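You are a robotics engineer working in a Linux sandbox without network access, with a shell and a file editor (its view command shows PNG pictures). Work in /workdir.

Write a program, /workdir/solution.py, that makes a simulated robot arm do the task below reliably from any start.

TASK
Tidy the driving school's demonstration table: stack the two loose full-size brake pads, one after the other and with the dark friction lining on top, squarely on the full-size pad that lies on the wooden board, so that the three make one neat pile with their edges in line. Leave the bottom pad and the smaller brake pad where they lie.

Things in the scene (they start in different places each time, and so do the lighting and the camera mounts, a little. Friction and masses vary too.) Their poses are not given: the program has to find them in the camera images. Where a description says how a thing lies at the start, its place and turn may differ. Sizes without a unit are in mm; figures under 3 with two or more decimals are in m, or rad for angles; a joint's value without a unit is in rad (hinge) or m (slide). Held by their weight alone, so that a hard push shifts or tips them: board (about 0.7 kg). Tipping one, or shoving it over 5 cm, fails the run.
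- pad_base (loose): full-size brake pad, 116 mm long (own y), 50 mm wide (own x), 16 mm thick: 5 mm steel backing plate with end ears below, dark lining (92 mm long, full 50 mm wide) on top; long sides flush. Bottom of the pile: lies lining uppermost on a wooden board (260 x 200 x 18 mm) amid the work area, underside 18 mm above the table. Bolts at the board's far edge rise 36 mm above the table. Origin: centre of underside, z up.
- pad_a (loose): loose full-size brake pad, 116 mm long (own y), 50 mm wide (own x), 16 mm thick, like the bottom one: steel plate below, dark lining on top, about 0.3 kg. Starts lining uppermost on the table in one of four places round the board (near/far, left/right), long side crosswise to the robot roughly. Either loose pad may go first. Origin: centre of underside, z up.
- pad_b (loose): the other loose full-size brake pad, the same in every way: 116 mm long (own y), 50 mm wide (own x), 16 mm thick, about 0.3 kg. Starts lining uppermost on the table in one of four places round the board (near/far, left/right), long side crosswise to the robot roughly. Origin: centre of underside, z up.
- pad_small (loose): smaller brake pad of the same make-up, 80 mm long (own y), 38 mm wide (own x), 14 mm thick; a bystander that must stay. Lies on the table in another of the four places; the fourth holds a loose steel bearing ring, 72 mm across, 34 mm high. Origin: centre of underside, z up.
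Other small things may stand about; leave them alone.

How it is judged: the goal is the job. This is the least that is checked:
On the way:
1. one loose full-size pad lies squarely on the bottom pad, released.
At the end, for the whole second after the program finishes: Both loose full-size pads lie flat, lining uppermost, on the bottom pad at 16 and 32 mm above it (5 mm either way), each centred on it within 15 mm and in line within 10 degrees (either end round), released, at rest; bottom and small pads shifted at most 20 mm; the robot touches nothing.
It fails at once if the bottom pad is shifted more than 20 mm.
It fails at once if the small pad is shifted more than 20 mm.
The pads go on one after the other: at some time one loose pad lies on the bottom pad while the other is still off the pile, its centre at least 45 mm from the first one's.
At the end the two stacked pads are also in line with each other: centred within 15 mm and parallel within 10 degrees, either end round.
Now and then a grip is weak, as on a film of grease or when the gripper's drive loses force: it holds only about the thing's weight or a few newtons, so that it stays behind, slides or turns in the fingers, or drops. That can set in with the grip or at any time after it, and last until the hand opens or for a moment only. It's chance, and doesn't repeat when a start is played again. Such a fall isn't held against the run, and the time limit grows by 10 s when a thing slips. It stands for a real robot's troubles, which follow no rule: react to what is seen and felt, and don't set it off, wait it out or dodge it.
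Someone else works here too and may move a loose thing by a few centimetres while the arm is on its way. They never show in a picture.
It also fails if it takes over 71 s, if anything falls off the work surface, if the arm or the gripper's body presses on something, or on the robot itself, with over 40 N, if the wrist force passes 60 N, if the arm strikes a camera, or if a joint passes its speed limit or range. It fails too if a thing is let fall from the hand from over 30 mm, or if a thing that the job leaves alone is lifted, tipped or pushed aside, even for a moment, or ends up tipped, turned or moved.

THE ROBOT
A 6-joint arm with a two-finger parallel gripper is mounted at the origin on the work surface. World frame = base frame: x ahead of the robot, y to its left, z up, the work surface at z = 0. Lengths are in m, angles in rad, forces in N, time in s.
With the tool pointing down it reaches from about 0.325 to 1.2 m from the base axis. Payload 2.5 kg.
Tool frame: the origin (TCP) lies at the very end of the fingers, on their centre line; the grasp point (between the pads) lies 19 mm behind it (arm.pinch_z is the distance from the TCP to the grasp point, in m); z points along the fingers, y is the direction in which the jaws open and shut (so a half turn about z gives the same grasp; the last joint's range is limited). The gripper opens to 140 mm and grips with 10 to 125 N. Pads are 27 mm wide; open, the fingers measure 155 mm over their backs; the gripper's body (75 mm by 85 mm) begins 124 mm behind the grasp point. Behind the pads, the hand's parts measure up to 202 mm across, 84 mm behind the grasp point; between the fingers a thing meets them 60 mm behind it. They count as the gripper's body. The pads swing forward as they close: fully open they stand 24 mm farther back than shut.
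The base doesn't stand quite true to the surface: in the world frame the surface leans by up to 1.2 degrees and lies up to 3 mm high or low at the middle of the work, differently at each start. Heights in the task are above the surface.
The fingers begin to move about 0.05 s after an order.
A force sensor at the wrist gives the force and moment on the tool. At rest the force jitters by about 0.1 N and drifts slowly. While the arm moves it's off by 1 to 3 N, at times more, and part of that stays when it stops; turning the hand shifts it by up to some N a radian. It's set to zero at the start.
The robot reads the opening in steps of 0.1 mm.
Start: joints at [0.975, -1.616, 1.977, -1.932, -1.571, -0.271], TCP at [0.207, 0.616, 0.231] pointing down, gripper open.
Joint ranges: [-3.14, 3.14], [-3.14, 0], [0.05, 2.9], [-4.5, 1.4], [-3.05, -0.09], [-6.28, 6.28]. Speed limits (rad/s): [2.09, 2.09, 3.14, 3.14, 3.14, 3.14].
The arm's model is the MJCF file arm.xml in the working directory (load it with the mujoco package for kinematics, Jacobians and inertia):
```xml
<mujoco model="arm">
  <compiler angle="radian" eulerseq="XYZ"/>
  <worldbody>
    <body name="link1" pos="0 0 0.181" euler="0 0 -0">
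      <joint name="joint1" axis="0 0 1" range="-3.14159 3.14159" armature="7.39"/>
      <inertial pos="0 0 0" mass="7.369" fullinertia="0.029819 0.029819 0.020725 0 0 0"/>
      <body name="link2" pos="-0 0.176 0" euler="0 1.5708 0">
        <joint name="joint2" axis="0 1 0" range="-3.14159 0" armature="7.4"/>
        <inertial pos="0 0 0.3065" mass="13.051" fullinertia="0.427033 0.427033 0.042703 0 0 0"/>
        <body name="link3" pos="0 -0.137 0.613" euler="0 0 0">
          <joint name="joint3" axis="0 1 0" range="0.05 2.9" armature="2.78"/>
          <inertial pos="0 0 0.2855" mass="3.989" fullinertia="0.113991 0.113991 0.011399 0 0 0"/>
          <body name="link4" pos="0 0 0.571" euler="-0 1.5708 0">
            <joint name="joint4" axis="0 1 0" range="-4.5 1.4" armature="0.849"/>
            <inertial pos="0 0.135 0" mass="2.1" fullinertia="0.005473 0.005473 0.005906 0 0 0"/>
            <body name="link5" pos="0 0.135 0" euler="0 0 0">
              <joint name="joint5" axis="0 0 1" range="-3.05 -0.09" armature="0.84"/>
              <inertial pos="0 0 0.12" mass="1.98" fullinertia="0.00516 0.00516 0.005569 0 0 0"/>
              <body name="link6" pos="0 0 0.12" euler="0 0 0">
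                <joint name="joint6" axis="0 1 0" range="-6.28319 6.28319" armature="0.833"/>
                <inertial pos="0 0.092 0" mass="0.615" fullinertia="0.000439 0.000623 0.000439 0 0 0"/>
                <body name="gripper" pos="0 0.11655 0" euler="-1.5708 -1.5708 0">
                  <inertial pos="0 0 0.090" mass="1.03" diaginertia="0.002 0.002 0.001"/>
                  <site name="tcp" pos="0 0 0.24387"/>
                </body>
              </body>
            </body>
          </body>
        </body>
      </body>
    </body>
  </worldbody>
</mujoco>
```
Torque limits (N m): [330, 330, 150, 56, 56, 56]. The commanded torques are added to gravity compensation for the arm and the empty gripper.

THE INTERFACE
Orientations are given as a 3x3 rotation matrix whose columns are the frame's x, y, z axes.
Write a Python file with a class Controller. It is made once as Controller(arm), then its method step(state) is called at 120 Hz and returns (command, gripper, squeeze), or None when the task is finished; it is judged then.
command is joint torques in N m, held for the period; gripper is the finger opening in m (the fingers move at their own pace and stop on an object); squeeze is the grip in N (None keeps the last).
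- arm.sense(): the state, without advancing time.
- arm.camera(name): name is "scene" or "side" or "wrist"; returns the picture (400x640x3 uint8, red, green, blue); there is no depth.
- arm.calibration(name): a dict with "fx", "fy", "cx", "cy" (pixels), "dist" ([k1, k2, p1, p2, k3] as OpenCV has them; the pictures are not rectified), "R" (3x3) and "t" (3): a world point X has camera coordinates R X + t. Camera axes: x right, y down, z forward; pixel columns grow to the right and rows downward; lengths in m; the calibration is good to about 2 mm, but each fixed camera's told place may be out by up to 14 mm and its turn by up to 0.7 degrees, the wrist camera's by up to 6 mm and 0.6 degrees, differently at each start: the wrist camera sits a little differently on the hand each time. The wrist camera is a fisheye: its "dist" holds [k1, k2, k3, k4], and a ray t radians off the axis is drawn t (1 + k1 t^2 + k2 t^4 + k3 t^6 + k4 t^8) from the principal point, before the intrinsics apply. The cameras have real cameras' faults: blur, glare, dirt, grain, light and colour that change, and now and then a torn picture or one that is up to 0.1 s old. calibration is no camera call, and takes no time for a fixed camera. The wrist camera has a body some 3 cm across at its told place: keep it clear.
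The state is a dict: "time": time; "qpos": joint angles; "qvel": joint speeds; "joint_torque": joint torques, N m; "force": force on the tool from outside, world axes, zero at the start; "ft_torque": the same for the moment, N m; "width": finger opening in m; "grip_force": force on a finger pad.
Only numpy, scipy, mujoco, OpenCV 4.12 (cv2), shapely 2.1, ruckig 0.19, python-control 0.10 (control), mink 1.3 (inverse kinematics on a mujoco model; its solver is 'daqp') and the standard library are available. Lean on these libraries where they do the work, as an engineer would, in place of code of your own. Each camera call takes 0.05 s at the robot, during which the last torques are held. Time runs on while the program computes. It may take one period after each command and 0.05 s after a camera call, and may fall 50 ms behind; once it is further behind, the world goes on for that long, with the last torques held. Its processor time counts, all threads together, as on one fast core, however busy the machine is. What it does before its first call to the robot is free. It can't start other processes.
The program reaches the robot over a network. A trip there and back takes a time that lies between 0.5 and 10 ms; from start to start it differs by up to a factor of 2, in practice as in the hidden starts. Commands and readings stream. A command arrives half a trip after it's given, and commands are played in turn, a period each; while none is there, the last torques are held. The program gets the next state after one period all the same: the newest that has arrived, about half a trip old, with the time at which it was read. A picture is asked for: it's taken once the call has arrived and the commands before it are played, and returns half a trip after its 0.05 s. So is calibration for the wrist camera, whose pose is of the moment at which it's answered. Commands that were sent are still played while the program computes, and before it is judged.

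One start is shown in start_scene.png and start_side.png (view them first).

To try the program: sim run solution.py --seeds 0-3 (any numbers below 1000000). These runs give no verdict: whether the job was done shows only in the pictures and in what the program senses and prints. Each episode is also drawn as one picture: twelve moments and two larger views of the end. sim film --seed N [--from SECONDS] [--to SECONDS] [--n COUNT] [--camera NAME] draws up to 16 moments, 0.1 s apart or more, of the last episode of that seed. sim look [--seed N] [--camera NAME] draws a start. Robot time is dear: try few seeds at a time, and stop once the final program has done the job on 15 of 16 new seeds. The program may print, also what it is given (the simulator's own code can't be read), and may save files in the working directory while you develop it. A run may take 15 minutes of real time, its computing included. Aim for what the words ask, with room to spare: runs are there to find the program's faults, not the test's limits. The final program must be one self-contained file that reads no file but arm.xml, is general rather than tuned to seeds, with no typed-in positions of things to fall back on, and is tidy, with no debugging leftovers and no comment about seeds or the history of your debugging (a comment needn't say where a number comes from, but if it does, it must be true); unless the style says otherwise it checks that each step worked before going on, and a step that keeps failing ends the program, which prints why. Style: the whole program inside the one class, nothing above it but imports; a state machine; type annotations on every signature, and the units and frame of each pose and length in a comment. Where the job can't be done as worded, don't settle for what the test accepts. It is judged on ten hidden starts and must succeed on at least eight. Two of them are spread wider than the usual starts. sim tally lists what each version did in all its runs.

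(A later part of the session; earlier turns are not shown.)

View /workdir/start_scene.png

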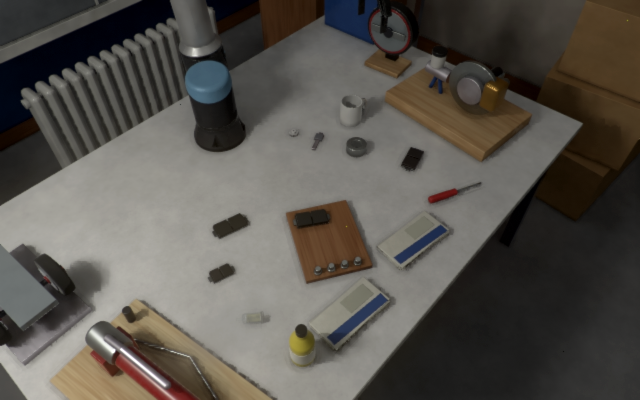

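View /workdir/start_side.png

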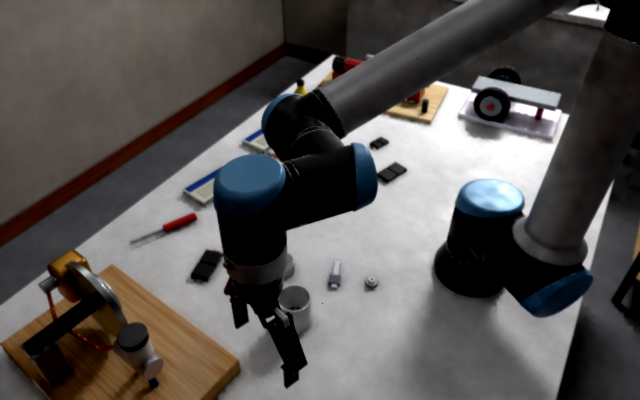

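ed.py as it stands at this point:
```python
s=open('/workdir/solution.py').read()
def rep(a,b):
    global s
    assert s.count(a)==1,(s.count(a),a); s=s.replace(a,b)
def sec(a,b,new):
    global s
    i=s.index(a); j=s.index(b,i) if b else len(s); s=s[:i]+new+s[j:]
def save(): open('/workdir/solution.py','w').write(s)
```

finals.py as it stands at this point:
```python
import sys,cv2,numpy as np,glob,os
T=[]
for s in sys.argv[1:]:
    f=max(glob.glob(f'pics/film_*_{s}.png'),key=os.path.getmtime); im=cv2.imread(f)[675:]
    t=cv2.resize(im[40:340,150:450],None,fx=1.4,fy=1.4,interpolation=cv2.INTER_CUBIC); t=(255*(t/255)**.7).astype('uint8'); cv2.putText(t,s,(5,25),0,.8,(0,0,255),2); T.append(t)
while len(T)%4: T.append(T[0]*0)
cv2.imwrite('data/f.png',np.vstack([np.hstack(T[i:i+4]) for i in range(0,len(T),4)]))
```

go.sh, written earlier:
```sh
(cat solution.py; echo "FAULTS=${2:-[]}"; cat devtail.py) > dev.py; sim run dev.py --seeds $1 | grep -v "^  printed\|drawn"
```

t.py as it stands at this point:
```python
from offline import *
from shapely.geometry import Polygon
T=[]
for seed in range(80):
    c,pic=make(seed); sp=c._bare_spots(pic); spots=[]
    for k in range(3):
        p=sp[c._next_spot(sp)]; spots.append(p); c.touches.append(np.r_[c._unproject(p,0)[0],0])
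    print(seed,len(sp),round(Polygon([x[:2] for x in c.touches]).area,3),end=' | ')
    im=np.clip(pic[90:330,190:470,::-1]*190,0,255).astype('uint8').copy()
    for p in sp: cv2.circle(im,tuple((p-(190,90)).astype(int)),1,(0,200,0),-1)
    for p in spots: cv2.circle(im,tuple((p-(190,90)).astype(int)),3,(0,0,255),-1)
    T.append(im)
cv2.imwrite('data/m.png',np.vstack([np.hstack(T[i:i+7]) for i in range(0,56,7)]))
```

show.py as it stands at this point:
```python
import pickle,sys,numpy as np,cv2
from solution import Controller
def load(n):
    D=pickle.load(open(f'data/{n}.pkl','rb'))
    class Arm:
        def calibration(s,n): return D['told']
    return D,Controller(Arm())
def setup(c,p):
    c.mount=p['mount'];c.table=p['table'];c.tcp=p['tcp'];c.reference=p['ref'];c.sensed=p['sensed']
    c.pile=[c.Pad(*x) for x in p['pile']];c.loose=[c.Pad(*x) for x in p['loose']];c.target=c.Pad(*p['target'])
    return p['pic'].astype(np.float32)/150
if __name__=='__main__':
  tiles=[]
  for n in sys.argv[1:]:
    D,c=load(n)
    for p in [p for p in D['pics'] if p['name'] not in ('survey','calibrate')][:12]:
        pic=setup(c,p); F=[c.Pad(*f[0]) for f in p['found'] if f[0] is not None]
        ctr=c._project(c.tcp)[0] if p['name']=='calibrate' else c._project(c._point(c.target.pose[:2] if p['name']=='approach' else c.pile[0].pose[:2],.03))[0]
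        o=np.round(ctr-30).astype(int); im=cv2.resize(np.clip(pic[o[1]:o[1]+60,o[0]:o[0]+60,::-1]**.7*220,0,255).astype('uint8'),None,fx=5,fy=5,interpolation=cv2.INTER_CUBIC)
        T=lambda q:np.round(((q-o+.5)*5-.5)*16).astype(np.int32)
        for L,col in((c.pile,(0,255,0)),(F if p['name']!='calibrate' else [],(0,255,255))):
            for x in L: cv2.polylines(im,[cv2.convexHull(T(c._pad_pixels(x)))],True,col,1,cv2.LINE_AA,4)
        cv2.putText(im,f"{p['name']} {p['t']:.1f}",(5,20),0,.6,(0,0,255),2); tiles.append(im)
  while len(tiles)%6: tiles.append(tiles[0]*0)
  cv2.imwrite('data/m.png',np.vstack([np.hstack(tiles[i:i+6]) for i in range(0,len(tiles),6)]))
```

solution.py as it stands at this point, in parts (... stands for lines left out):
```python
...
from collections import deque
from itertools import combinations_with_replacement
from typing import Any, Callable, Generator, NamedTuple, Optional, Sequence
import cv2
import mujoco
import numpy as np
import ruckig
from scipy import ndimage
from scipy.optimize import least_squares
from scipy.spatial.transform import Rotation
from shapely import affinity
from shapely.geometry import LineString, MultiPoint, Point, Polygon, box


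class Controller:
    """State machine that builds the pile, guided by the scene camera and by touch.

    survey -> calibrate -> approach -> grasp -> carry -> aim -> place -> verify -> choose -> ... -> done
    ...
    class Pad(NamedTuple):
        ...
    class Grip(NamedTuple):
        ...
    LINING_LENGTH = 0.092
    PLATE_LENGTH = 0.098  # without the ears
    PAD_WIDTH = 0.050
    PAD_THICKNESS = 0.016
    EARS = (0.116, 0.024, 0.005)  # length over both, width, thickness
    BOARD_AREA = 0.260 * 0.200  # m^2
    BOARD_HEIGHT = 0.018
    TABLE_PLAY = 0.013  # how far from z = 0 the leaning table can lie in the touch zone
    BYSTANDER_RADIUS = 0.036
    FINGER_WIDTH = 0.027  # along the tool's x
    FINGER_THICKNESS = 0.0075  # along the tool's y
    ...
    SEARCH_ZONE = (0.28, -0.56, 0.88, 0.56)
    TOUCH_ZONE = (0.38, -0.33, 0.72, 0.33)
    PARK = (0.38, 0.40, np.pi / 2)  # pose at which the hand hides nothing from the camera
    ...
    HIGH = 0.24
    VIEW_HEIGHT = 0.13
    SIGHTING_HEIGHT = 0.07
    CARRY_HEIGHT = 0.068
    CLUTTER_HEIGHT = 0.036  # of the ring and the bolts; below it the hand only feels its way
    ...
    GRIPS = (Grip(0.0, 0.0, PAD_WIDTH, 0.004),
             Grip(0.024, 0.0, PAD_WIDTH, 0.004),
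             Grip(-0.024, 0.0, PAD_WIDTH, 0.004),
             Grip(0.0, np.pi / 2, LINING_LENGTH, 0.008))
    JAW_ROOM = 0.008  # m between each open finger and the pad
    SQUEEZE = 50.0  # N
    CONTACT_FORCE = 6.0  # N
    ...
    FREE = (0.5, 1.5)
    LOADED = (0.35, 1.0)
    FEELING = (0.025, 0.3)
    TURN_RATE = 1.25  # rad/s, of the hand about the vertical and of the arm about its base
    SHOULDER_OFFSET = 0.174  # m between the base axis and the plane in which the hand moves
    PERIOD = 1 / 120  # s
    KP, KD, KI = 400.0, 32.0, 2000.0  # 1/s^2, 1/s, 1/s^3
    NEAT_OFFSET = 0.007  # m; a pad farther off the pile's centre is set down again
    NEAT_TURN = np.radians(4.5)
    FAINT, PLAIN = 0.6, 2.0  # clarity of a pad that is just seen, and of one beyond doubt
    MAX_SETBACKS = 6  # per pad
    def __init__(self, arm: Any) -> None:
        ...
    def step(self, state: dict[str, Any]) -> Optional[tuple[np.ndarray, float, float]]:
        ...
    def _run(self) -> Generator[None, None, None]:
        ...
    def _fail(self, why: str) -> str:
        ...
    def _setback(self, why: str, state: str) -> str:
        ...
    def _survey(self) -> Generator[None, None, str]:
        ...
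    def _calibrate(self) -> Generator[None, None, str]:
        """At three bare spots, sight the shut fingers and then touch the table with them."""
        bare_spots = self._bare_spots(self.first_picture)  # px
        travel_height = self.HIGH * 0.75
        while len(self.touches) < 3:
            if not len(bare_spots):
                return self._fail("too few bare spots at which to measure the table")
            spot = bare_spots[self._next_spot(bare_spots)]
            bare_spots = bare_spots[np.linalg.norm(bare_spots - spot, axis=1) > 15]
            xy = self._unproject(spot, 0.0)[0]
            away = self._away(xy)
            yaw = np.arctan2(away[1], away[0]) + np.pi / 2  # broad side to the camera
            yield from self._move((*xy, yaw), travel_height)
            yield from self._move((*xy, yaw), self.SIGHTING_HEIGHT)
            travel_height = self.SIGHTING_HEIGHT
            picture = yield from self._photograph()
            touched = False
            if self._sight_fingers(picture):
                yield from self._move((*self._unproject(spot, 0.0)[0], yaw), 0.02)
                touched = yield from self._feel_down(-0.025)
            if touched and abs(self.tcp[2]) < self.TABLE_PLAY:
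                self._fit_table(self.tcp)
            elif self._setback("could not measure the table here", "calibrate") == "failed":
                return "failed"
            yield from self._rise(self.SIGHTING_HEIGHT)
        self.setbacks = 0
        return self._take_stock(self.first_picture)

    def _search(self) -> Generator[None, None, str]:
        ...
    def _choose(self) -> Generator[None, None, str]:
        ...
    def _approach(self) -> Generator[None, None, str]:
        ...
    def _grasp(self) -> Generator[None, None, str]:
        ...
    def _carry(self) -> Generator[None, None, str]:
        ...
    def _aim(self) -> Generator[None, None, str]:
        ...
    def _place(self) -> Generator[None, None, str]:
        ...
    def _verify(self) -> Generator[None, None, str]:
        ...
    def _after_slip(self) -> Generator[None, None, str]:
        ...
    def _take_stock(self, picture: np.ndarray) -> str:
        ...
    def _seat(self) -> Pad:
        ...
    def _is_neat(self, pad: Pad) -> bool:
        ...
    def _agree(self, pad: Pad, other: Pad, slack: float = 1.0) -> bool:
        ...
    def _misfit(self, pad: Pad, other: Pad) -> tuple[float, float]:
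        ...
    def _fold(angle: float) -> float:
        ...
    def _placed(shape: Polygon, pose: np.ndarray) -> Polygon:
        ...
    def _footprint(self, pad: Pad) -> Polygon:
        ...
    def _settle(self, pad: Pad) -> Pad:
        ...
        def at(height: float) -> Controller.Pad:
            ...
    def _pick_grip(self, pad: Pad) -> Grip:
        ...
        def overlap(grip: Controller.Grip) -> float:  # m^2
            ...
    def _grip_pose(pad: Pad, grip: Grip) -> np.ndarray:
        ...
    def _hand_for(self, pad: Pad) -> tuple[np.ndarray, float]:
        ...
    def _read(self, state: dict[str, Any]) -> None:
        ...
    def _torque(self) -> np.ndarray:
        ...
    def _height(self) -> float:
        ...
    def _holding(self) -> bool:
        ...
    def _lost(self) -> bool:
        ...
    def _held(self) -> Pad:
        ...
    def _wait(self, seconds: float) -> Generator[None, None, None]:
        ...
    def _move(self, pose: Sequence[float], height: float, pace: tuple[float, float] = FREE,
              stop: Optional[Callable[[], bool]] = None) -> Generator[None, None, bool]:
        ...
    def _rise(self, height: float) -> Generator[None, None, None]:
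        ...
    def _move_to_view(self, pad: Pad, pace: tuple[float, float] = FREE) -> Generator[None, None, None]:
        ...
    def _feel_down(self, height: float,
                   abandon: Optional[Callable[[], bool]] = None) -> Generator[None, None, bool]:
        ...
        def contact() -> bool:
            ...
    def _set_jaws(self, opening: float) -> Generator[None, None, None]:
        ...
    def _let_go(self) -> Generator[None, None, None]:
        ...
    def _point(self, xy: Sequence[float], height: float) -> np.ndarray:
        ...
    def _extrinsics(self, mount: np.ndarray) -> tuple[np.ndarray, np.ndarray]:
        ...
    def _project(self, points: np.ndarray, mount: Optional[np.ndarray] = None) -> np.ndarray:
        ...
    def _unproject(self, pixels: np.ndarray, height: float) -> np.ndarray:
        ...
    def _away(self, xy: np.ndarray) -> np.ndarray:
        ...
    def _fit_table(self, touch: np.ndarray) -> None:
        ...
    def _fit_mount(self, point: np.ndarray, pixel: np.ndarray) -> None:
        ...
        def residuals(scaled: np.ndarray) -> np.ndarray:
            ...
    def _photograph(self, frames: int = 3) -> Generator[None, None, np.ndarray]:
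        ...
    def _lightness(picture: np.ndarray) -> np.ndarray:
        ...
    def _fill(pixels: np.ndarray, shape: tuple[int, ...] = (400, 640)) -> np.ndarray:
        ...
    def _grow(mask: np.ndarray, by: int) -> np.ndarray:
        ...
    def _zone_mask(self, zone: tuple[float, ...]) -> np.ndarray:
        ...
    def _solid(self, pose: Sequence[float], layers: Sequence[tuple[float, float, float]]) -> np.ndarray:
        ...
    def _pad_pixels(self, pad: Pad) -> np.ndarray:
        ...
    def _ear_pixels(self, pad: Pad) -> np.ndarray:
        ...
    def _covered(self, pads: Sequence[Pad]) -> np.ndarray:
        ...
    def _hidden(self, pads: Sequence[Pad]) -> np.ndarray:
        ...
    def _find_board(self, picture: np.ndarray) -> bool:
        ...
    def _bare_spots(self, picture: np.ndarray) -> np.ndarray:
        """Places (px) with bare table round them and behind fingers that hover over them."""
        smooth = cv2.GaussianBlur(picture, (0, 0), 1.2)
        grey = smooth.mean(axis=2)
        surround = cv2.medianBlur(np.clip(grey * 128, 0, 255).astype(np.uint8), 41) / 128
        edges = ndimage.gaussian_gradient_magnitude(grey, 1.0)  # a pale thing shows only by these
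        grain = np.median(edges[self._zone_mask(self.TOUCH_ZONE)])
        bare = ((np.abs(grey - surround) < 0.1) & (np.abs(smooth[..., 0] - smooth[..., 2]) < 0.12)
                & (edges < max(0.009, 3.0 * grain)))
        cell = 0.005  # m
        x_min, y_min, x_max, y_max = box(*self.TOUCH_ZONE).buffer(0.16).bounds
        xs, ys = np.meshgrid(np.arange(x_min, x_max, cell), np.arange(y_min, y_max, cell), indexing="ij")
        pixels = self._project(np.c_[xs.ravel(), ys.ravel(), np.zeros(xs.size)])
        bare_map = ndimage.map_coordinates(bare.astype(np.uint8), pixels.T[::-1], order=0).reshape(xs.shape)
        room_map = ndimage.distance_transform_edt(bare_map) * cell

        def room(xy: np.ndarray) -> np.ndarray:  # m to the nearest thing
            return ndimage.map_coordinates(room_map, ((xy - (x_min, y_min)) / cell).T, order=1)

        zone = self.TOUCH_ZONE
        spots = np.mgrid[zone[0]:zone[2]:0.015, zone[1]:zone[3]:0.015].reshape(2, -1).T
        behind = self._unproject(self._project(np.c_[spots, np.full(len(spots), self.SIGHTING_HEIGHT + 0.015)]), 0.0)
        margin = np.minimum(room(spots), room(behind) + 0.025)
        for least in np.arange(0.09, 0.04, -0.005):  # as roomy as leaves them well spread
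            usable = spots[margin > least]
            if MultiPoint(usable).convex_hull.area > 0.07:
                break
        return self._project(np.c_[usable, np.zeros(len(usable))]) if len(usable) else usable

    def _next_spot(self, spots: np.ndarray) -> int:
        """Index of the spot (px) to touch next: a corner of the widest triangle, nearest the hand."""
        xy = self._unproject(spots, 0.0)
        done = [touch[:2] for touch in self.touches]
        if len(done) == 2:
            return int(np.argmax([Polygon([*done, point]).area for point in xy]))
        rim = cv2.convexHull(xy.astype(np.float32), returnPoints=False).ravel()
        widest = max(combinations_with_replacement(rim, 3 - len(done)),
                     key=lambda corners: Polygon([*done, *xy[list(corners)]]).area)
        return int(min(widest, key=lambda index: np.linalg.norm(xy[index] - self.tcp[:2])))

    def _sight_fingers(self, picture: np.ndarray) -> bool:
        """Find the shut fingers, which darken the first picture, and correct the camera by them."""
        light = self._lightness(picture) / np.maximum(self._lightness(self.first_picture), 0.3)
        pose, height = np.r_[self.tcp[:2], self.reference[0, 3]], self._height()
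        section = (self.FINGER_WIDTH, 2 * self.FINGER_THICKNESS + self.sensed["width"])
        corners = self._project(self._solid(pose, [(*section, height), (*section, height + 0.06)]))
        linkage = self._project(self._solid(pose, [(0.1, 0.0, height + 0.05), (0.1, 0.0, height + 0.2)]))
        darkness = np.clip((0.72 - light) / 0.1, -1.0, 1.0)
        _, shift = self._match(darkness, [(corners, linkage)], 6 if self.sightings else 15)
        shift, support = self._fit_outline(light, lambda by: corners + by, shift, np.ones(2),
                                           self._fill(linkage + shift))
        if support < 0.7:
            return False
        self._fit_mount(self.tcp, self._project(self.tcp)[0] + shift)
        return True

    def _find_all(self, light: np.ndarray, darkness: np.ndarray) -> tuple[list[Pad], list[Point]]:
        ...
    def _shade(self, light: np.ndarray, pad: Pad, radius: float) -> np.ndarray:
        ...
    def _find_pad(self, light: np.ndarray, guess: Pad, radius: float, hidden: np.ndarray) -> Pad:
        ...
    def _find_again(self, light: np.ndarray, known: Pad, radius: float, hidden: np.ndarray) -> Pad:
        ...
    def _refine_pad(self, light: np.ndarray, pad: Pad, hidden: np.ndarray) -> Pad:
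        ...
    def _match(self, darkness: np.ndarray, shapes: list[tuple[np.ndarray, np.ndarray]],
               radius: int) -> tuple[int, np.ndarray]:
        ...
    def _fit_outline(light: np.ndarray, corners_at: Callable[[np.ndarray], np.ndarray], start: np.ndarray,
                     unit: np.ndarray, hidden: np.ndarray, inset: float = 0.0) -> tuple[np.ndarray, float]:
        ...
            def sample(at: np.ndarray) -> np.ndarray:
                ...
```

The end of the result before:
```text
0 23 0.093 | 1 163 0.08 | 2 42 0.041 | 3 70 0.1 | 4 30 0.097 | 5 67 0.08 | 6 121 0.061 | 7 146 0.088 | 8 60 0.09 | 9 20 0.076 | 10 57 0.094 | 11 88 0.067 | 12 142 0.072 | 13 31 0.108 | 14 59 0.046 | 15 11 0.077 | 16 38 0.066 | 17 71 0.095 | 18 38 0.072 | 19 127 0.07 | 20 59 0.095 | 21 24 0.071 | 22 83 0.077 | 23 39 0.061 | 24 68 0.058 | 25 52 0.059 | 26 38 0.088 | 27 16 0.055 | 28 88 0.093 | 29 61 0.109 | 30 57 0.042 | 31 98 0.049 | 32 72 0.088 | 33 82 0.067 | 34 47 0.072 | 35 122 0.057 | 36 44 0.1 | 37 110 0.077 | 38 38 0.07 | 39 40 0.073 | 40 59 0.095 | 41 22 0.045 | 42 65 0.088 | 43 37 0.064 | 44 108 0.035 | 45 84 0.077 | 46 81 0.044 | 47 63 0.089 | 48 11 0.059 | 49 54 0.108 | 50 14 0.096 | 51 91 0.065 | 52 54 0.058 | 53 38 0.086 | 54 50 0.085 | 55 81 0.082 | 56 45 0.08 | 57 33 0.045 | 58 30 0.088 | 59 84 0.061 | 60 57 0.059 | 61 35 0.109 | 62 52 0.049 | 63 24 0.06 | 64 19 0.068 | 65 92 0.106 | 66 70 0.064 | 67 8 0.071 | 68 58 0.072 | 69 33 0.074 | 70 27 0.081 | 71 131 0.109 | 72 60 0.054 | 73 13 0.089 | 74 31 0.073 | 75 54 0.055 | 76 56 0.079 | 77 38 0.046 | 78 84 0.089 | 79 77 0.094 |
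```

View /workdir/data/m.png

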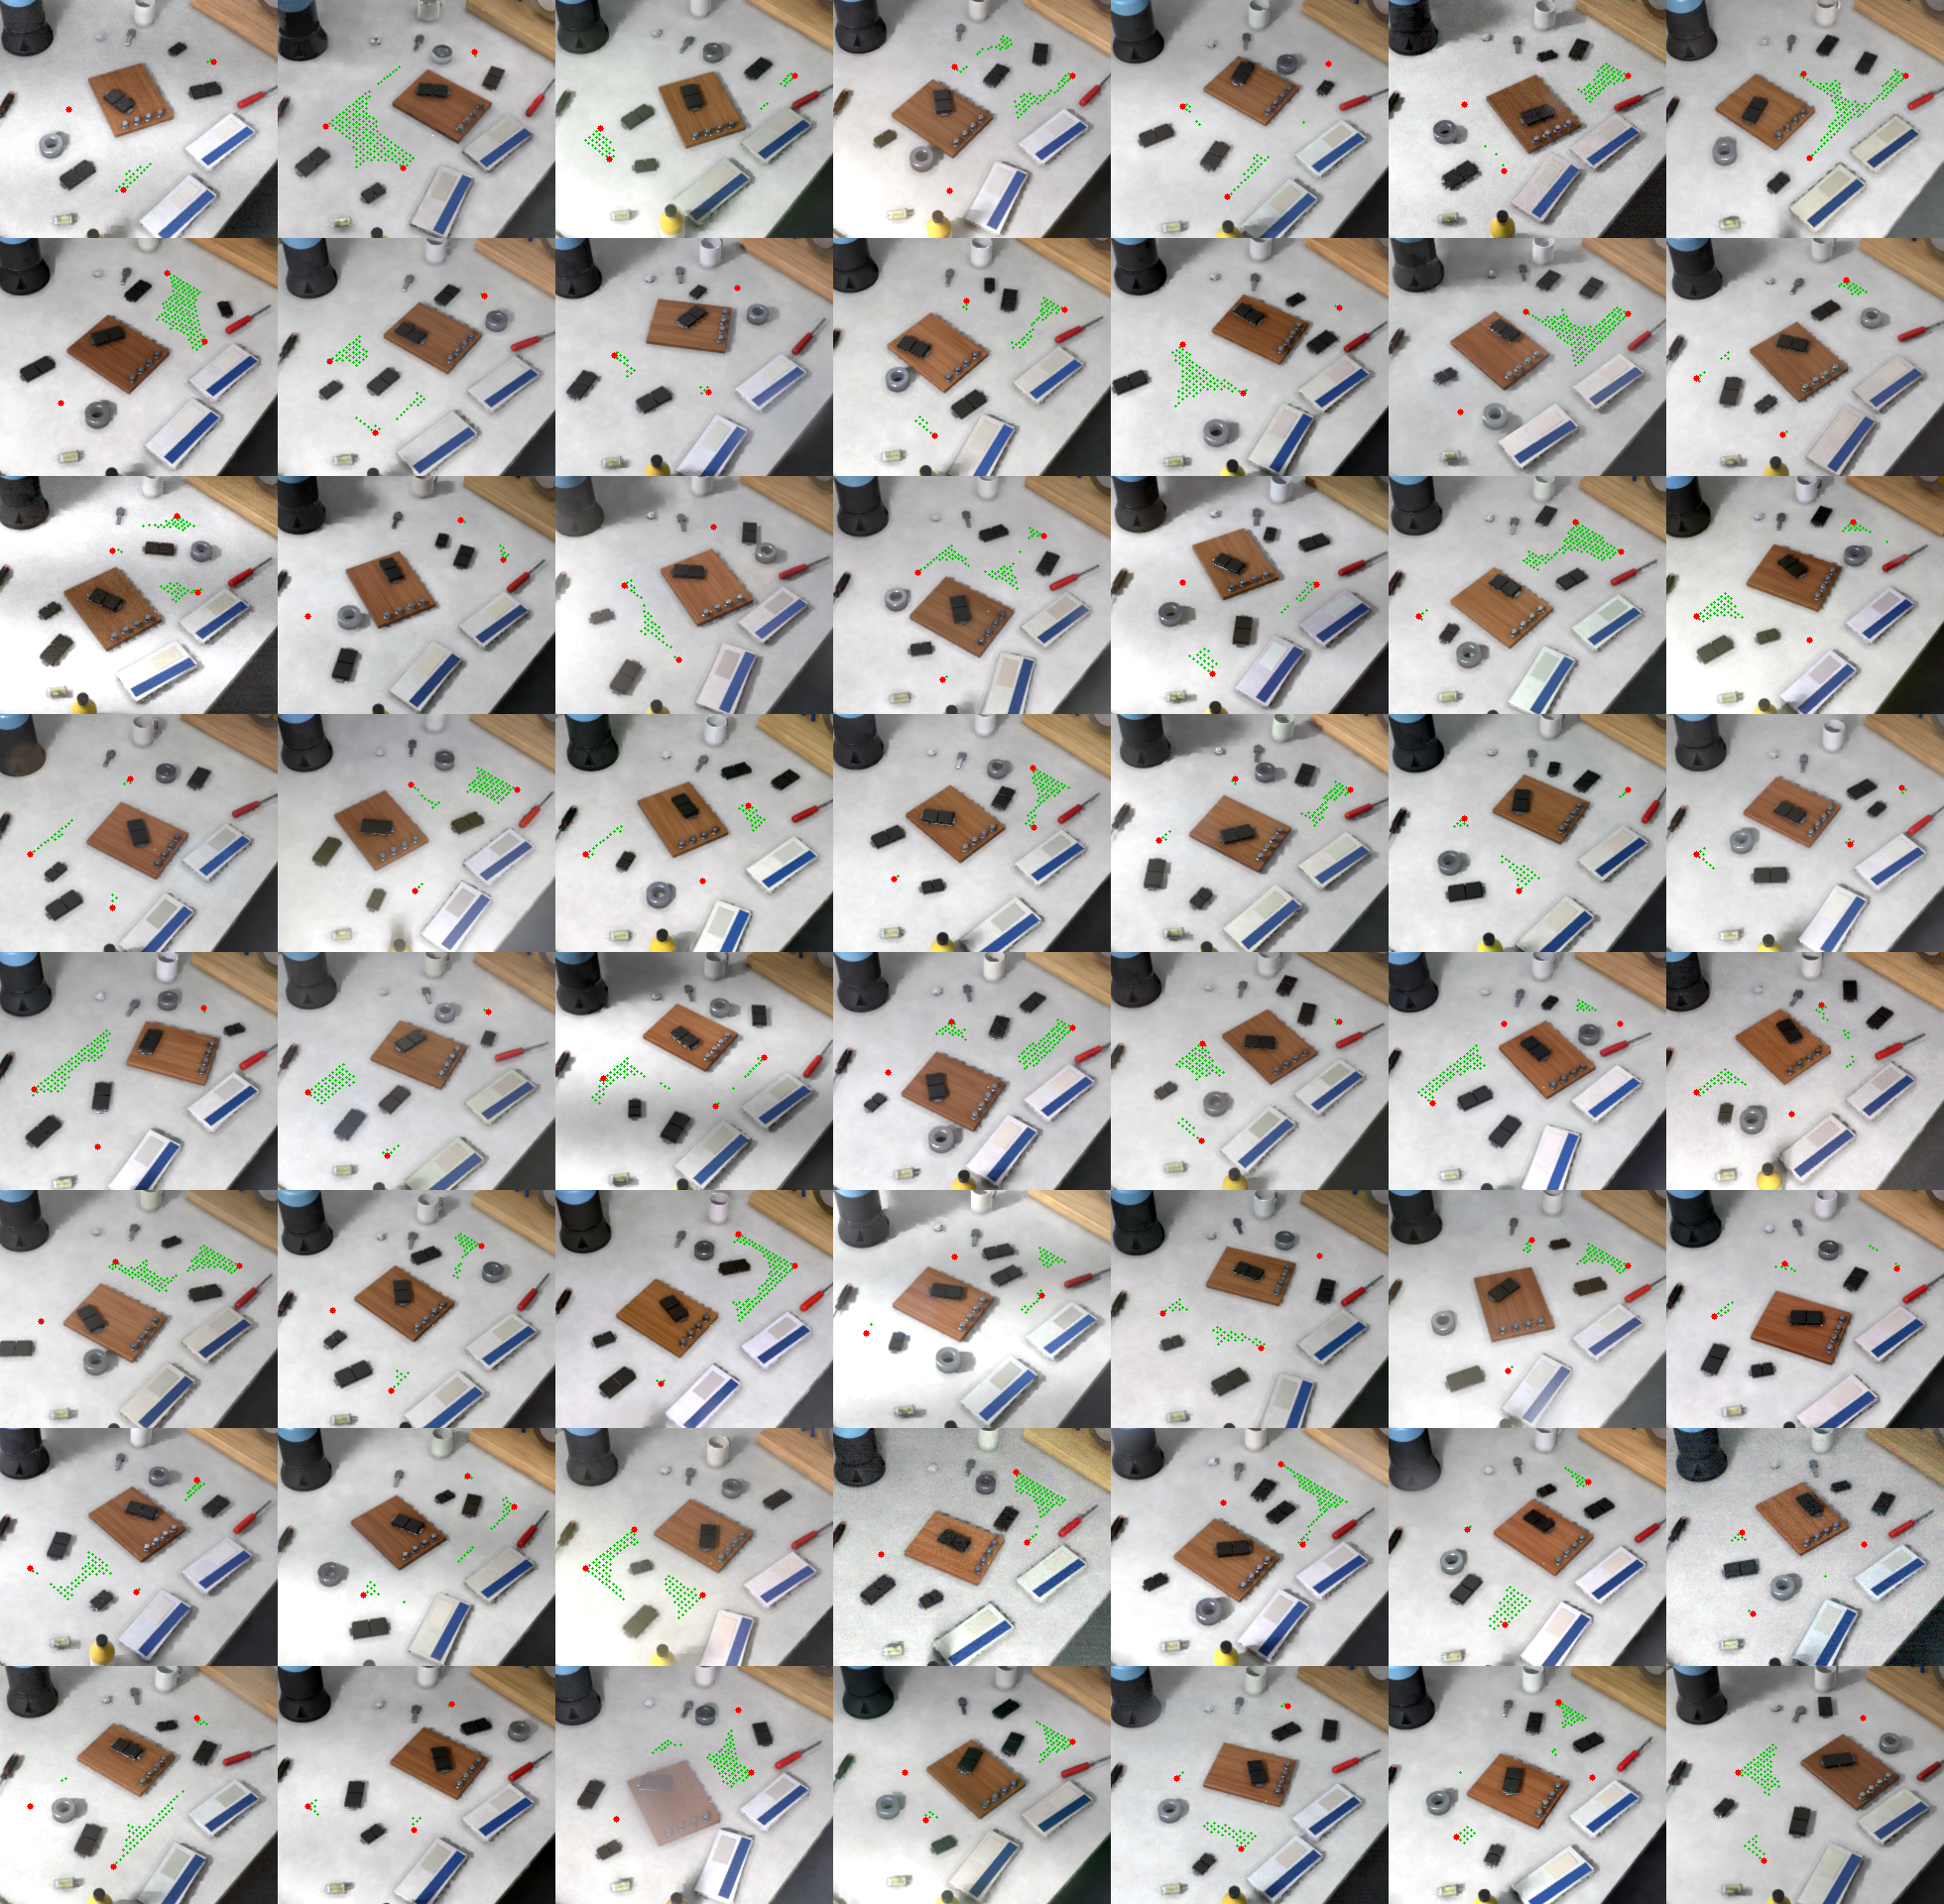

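```bash
cd /workdir; python - <<'E'
from ed import *
sec("        margin = np.minimum(room","    def _sight_fingers",'''        margin = np.minimum(room(spots), room(behind) + 0.025)
        return np.c_[self._project(np.c_[spots, np.zeros(len(spots))]), margin][margin > 0.04]

    def _next_spot(self, spots: np.ndarray) -> np.ndarray:
        """The spot (px) to touch next: of a wide triangle's untouched corners, the one nearest the hand."""
        xy = self._unproject(spots[:, :2], 0.0)
        done = [touch[:2] for touch in self.touches]
        for least in np.arange(0.09, 0.03, -0.005):  # as roomy as leaves them well spread
            usable = np.flatnonzero(spots[:, 2] > least)
            if len(usable):
                rim = usable[cv2.convexHull(xy[usable].astype(np.float32), returnPoints=False).ravel()]
                area, corners = max((Polygon([*done, *xy[list(corners)]]).area, corners)
                                    for corners in combinations_with_replacement(rim, 3 - len(done)))
                if area > 0.06:  # m^2
                    break
        return spots[min(corners, key=lambda index: np.linalg.norm(xy[index] - self.tcp[:2])), :2]

''')
rep('"""Places (px) with bare table round them and behind fingers that hover over them."""','"""Rows (column px, row px, room m): spots with bare table round them and behind hovering fingers."""')
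rep("bare_spots = self._bare_spots(self.first_picture)  # px","bare_spots = self._bare_spots(self.first_picture)")
rep("spot = bare_spots[self._next_spot(bare_spots)]","spot = self._next_spot(bare_spots)")
rep("np.linalg.norm(bare_spots - spot, axis=1)","np.linalg.norm(bare_spots[:, :2] - spot, axis=1)")
rep("LineString, MultiPoint, Point","LineString, Point")
rep("[0], yaw), 0.02)","[0], yaw), 0.024)")
save()
E
sed -i 's/p=sp\[c._next_spot(sp)\]/p=c._next_spot(sp)/; s/for p in sp: /for p in sp[:,:2]: /' t.py offline.py; python t.py; echo; bash go.sh 100-105
```

```text
0 142 0.085 | 1 272 0.06 | 2 78 0.088 | 3 199 0.1 | 4 123 0.064 | 5 142 0.074 | 6 220 0.061 | 7 239 0.088 | 8 144 0.085 | 9 162 0.07 | 10 197 0.081 | 11 287 0.063 | 12 193 0.072 | 13 92 0.108 | 14 132 0.105 | 15 176 0.076 | 16 226 0.066 | 17 192 0.095 | 18 133 0.064 | 19 221 0.061 | 20 132 0.094 | 21 168 0.067 | 22 231 0.077 | 23 117 0.06 | 24 161 0.063 | 25 99 0.08 | 26 195 0.081 | 27 117 0.069 | 28 228 0.093 | 29 157 0.105 | 30 209 0.069 | 31 199 0.094 | 32 110 0.076 | 33 144 0.061 | 34 174 0.062 | 35 203 0.084 | 36 131 0.09 | 37 151 0.077 | 38 153 0.07 | 39 255 0.06 | 40 100 0.095 | 41 211 0.067 | 42 92 0.088 | 43 165 0.062 | 44 126 0.072 | 45 171 0.077 | 46 165 0.097 | 47 166 0.079 | 48 99 0.061 | 49 118 0.101 | 50 157 0.09 | 51 175 0.065 | 52 140 0.063 | 53 119 0.077 | 54 104 0.083 | 55 260 0.07 | 56 124 0.078 | 57 75 0.077 | 58 140 0.088 | 59 179 0.061 | 60 172 0.06 | 61 111 0.095 | 62 181 0.062 | 63 275 0.06 | 64 170 0.068 | 65 166 0.106 | 66 179 0.06 | 67 107 0.07 | 68 150 0.06 | 69 119 0.072 | 70 242 0.081 | 71 198 0.109 | 72 139 0.098 | 73 181 0.089 | 74 131 0.066 | 75 136 0.081 | 76 145 0.061 | 77 154 0.075 | 78 123 0.061 | 79 174 0.072 | 
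seed 100: ran (35.48 s, 0.67 s of it while the program computed)
  peaks (forces smoothed over 0.04 s; joint_speed as a share of its limit): {'wrist_N': 28.59, 'joint_speed': 0.56}
     stock [([0.546, 0.028, 0.974], 6.57), ([0.453, -0.163, -1.544], 8.91), ([0.658, -0.166, -1.212], 6.32)] table [-0.0112 -0.0014  0.0051] resid [-0.08 -0.05  0.15  0.03 -0.09  0.02] raw [-3.9  0.7 -3.   1.4 -3.2  0.9]
     15.3 approach 8.5 h0.000 d=(-0.0,0.6) -0.0deg
     20.4 aim 3.4 h0.018 d=(-2.8,-2.9) -0.6deg
     23.4 verify 6.0 h0.034 d=(4.0,-0.1) -0.4deg
     25.0 approach 6.5 h0.000 d=(-0.1,0.3) 0.1deg
     30.2 aim 2.3 h0.018 d=(-2.5,-4.0) -0.6deg
     33.2 verify 3.9 h0.050 d=(4.8,-2.5) 1.6deg
    33.2 s: the pile is complete
    surv@0.0 cali@0.6 [hit 25.6] [hit 25.7] [hit 22.4] choo@13.4 appr@13.9 gras@15.3 grip0 [free 0.0] carr@18.2 aim@20.0 plac@20.4 [hit 8.3] veri@22.4 choo@23.4 appr@23.4 gras@25.0 grip0 [free 0.0] carr@28.0 aim@29.8 plac@30.2 [hit 8.4] veri@32.1 choo@33.2
    r_-0.38351
seed 101: ran (35.57 s, 0.63 s of it while the program computed)
  peaks (forces smoothed over 0.04 s; joint_speed as a share of its limit): {'wrist_N': 20.04, 'joint_speed': 0.53}
     stock [([0.499, -0.069, 0.562], 5.98), ([0.541, -0.232, -1.272], 8.05), ([0.459, 0.14, -1.66], 6.71)] table [ 0.0183 -0.0078 -0.0116] resid [ 0.14  0.01 -0.06 -0.05 -0.06  0.03] raw [ 1.8 -0.9  1.4 -0.7  0.5 -1. ]
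     15.0 approach 8.9 h0.000 d=(0.0,-0.0) -0.0deg
     20.5 aim 2.9 h0.018 d=(-3.2,0.2) 0.8deg
     23.5 verify 4.4 h0.034 d=(4.3,2.0) 0.5deg
     25.1 approach 6.7 h0.000 d=(-0.0,-0.1) -0.1deg
     30.3 aim 0.6 h0.018 d=(0.0,0.0) 0.0deg
     33.3 verify 4.0 h0.050 d=(4.5,-2.6) 0.9deg
    33.3 s: the pile is complete
    surv@0.0 cali@0.6 [hit 18.2] [hit 29.6] [hit 21.6] choo@13.1 appr@13.6 gras@15.0 grip0 [free 0.0] carr@17.9 aim@20.1 plac@20.5 [hit 8.4] veri@22.5 choo@23.5 appr@23.5 gras@25.1 grip0 [free 0.0] carr@28.1 aim@29.9 plac@30.3 [hit 8.5] veri@32.2 choo@33.3
    r_-0.34651
seed 102: ran (34.96 s, 0.51 s of it while the program computed)
  peaks (forces smoothed over 0.04 s; joint_speed as a share of its limit): {'wrist_N': 23.26, 'joint_speed': 0.53}; upsets: ['pad_a was moved 26 mm at 6.1 s']
     stock [([0.469, -0.061, 1.485], 8.71), ([0.552, -0.251, -1.622], 8.0), ([0.388, -0.221, -1.22], 7.38)] table [ 0.0007  0.0114 -0.002 ] resid [-0.02  0.11  0.1  -0.01 -0.08 -0.08] raw [1.8 4.7 1.7 4.1 1.7 3.6]
     15.5 approach 7.5 h0.000 d=(-0.0,-0.0) -0.0deg
     20.6 aim 5.1 h0.018 d=(-1.0,0.3) 0.5deg
     23.4 verify 7.8 h0.034 d=(1.8,-0.2) 0.1deg
     24.7 approach 8.5 h0.000 d=(-24.4,8.3) -0.1deg
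     29.7 aim 3.4 h0.018 d=(-0.5,1.0) -0.1deg
     32.6 verify 8.5 h0.050 d=(1.6,-1.3) 0.1deg
    32.7 s: the pile is complete
    surv@0.0 cali@0.6 [hit 25.3] [hit 19.3] [hit 24.3] choo@13.6 appr@14.0 gras@15.5 grip0 [free 0.0] carr@18.6 aim@20.2 plac@20.6 [hit 12.7] veri@22.4 choo@23.4 appr@23.4 gras@24.7 grip0 [free 0.0] carr@27.6 aim@29.3 plac@29.7 [hit 8.4] veri@31.6 choo@32.6
    r_-0.38976
seed 103: ran (36.55 s, 0.68 s of it while the program computed)
  peaks (forces smoothed over 0.04 s; joint_speed as a share of its limit): {'wrist_N': 23.09, 'joint_speed': 0.65}; upsets: ['pad_a was moved 18 mm at 1.6 s']
     stock [([0.412, -0.107, -0.365], 4.09), ([0.359, -0.343, 1.06], 9.45), ([0.614, 0.345, -1.392], 4.22)] table [ 0.0089  0.0017 -0.007 ] resid [-0.03 -0.01  0.04  0.01 -0.   -0.02] raw [ 3.6 -4.   3.8 -4.   3.8 -4.3]
     14.8 approach 9.2 h0.000 d=(0.0,0.2) 0.0deg
     20.4 aim 3.3 h0.018 d=(-0.7,0.4) -0.3deg
     23.4 verify 0.6 h0.034 d=(0.0,0.0) 0.0deg
     25.4 approach 4.0 h0.000 d=(0.1,-18.0) 0.1deg
     31.2 aim 2.4 h0.018 d=(-0.0,-0.1) -0.5deg
     34.2 verify 0.6 h0.050 d=(0.0,0.0) 0.0deg
    34.2 s: the pile is complete
    surv@0.0 cali@0.6 [hit 22.4] [hit 26.8] [hit 21.8] choo@13.1 appr@13.5 gras@14.8 grip0 [free 0.0] carr@17.7 aim@20.0 plac@20.4 [hit 8.3] veri@22.4 choo@23.4 appr@23.4 gras@25.4 grip0 [free -0.0] carr@28.3 aim@30.8 plac@31.2 [hit 8.4] veri@33.1 choo@34.2
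    r_-0.36305
seed 104: ran (37.68 s, 0.33 s of it while the program computed)
  peaks (forces smoothed over 0.04 s; joint_speed as a share of its limit): {'wrist_N': 21.77, 'joint_speed': 0.56}
     stock [([0.493, -0.048, 0.959], 8.05), ([0.404, 0.368, -1.364], 5.46), ([0.592, 0.321, -1.335], 5.16)] table [-0.0095  0.0098  0.0044] resid [-0.06  0.01  0.11 -0.11 -0.05  0.09] raw [-0.6 -3.3 -0.9 -3.2 -1.3 -2. ]
     16.3 approach 5.2 h0.000 d=(-0.1,-0.2) 0.0deg
     21.9 aim 4.3 h0.018 d=(-3.1,-2.9) -0.1deg
     25.0 verify 6.0 h0.034 d=(4.4,3.0) -0.4deg
     26.7 approach 5.7 h0.000 d=(0.1,-0.1) 0.1deg
     32.4 aim 3.2 h0.018 d=(-2.9,-2.9) -0.2deg
     35.4 verify 6.3 h0.050 d=(3.7,-0.6) 0.1deg
    35.4 s: the pile is complete
    surv@0.0 cali@0.6 [hit 26.2] [hit 26.6] [hit 18.7] choo@13.8 appr@14.0 gras@16.3 grip0 [free 0.0] carr@19.3 aim@21.5 plac@21.9 [hit 8.3] veri@23.9 choo@25.0 appr@25.0 gras@26.7 grip0 [free 0.0] carr@29.6 aim@32.0 plac@32.4 [hit 8.3] veri@34.3 choo@35.4
    r_-0.38924
seed 105: ran (36.88 s, 0.72 s of it while the program computed)
  peaks (forces smoothed over 0.04 s; joint_speed as a share of its limit): {'wrist_N': 23.87, 'joint_speed': 0.64}; upsets: ['pad_a was moved 29 mm at 3.3 s']
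     stock [([0.432, -0.026, -0.279], 6.89), ([0.466, 0.252, -1.31], 6.13), ([0.633, 0.173, -1.333], 5.65)] table [-0.0093 -0.0015  0.0074] resid [ 0.04 -0.09 -0.08  0.09  0.05  0.02] raw [3.6 4.2 3.2 4.4 4.1 4.1]
     16.2 approach 5.5 h0.000 d=(-0.1,0.1) 0.1deg
     21.5 aim 4.2 h0.018 d=(-1.0,0.7) 0.2deg
     24.5 verify 6.0 h0.034 d=(0.9,2.0) 0.2deg
     26.2 approach 5.6 h0.000 d=(22.2,19.3) 0.1deg
     31.6 aim 2.8 h0.018 d=(3.9,-2.4) 0.3deg
     34.5 verify 4.1 h0.050 d=(1.2,0.9) 1.8deg
    34.6 s: the pile is complete
    surv@0.0 cali@0.6 [hit 28.1] [hit 22.6] [hit 23.0] choo@13.6 appr@14.1 gras@16.2 grip0 [free 0.0] carr@19.2 aim@21.1 plac@21.5 [hit 8.3] veri@23.5 choo@24.5 appr@24.6 gras@26.2 grip0 [free 0.0] carr@29.2 aim@31.2 plac@31.6 [hit 8.5] veri@33.5 choo@34.5
    r_-0.35766
6 run
```

```bash
cd /workdir; python finals.py 100 101 102 103 104 105; sed -i "s/not in ('survey','calibrate')\]\[:12\]/=='verify'][:12]/" show.py; python show.py r_-0.38351 r_-0.34651 r_-0.38976 r_-0.36305 r_-0.38924 r_-0.35766
```

View /workdir/data/f.png

View /workdir/data/m.png

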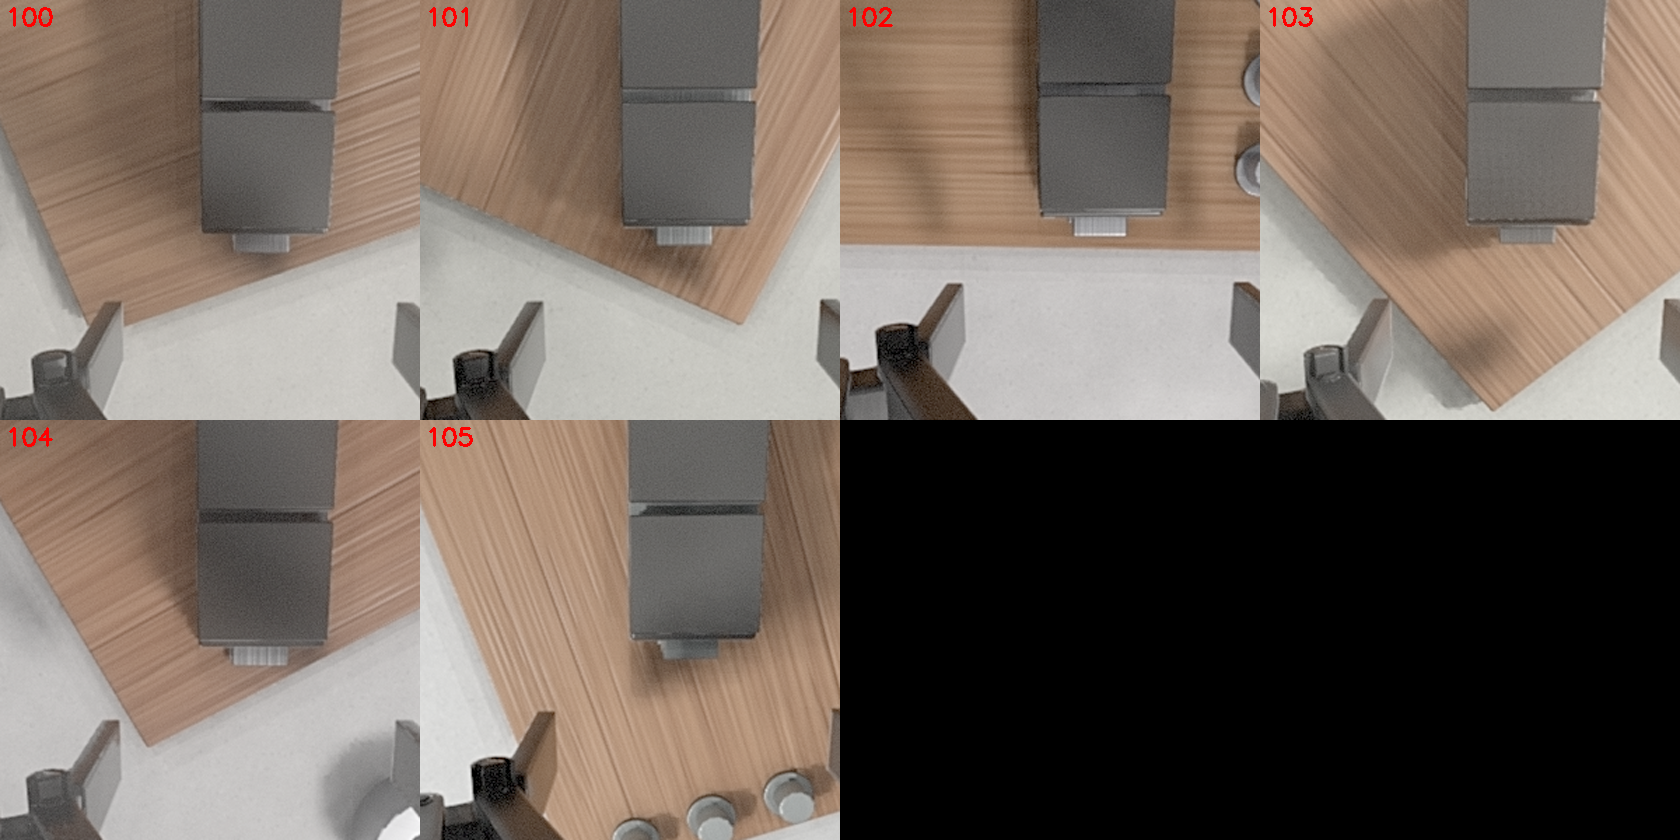

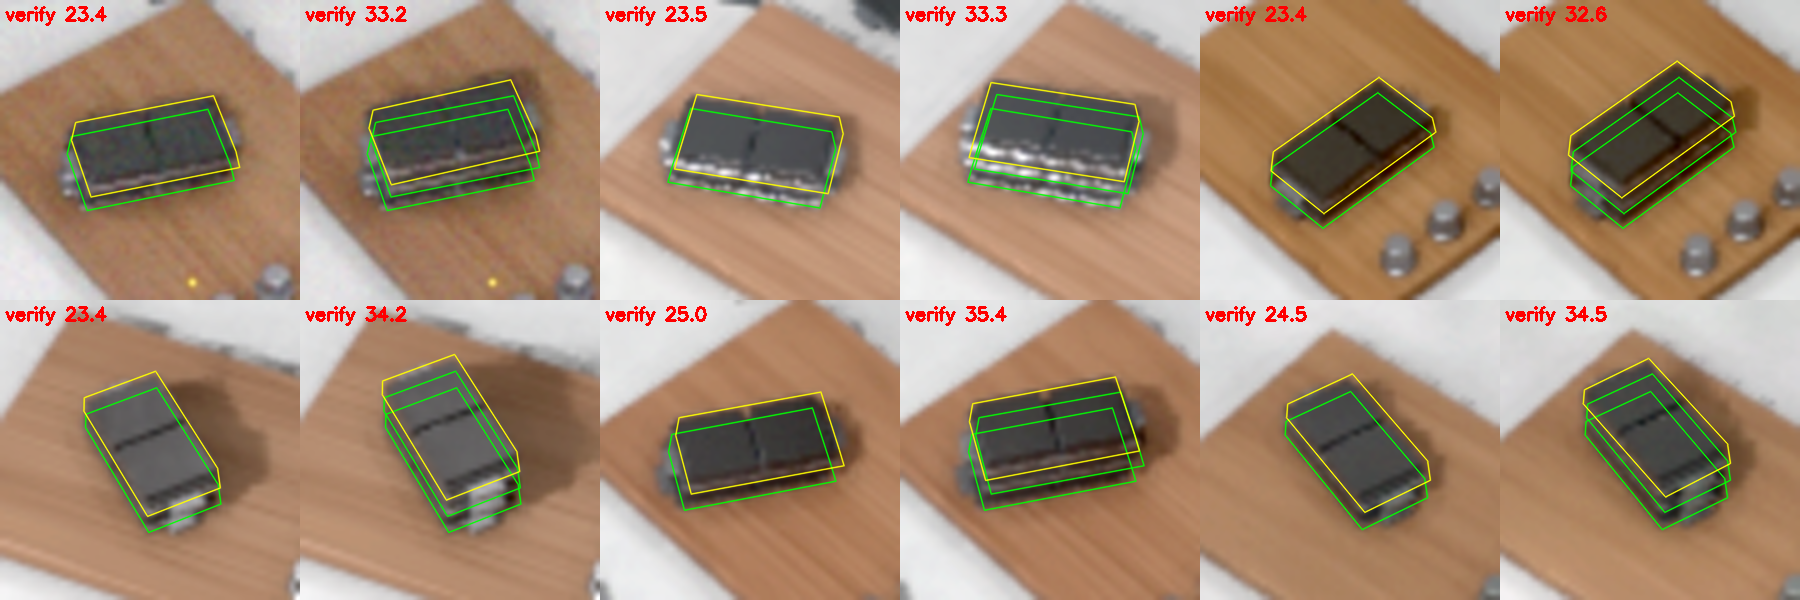

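```bash
cd /workdir; cat > t.py <<'E'
from show import *
import glob
names='r_-0.38351 r_-0.34651 r_-0.38976 r_-0.36305 r_-0.38924 r_-0.35766 r_-0.37449 r_-0.40916 r_-0.39651 r_-0.38041'.split()
DD=[load(n)[0] for n in names]
def mk(k,o):
    def f(picture):
        r,g,b=cv2.split(cv2.GaussianBlur(picture,(0,0),.6))
        return np.maximum(np.maximum(np.maximum(r,g),b)+.6*np.abs(r-b),np.minimum(k*((r-b)/(r+b+.1)-o),1))
    return staticmethod(f)
for k,o,LL,PL in((0,0,.092,.098),(3,.1,.092,.098),(2.2,0,.092,.098),(3,.1,.088,.098),(3,.1,.090,.094),(3,.1,.092,.102)):
  Controller._lightness=mk(k,o); Controller.LINING_LENGTH=LL; Controller.PLATE_LENGTH=PL; R={'aim':[],'verify':[]}; S=[]
  for n in names:
    D,c=load(n); q=D['pics'][-1]; pic=setup(c,D['pics'][0]); c.mount=q['mount']; c.table=q['table']; c._take_stock(pic); base=c.pile[0]; S.append(round(base.clarity,1))
    for p in D['pics']:
      if p['name'] in R and p['t']<39:
        pic=setup(c,p); c.grip=c.Grip(*p['grip']); L=c._lightness(pic); put=c.pile[0].pose
        c.pile=[base._replace(height=x.height,pose=base.pose if i==0 else put) for i,x in enumerate(c.pile)]
        if p['name']=='aim': g=base._replace(layers=len(c.pile)); r=c._find_pad(L,g,.03,c._hidden([c._held()])); d=r.pose-base.pose
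        else: g=c._seat(); r=c._find_pad(L,g,.04,c._hidden(c.pile)); d=r.pose-put
        R[p['name']].append((np.hypot(*d[:2])*1e3,r.clarity))
  print(k,o,LL,PL,'base',S)
  for n,v in R.items(): v=np.array(v); print('  ',n,'med',np.median(v,0).round(1),v[:,0].round().astype(int).tolist())
E
python t.py
```

```text
0 0 0.092 0.098 base [6.6, 5.7, 8.7, 4.2, 7.8, 7.0, 4.3, 5.5, 4.8, 1.0]
   aim med [4.1 2.3] [4, 5, 5, 2, 1, 1, 1, 0, 4, 4, 1, 4, 4, 7, 3, 2, 3, 5, 18, 5, 5, 2, 50, 7, 13, 12, 21, 12, 4]
   verify med [4. 5.] [4, 4, 4, 5, 2, 2, 9, 4, 5, 4, 2, 2, 2, 3, 5, 2, 4, 5, 9, 4]
0.6 s: not all three full-size pads are to be seen
Traceback (most recent call last):
  File "/workdir/t.py", line 13, in <module>
    D,c=load(n); q=D['pics'][-1]; pic=setup(c,D['pics'][0]); c.mount=q['mount']; c.table=q['table']; c._take_stock(pic); base=c.pile[0]; S.append(round(base.clarity,1))
                                                                                                                              ~~~~~~^^^
IndexError: list index out of range
```

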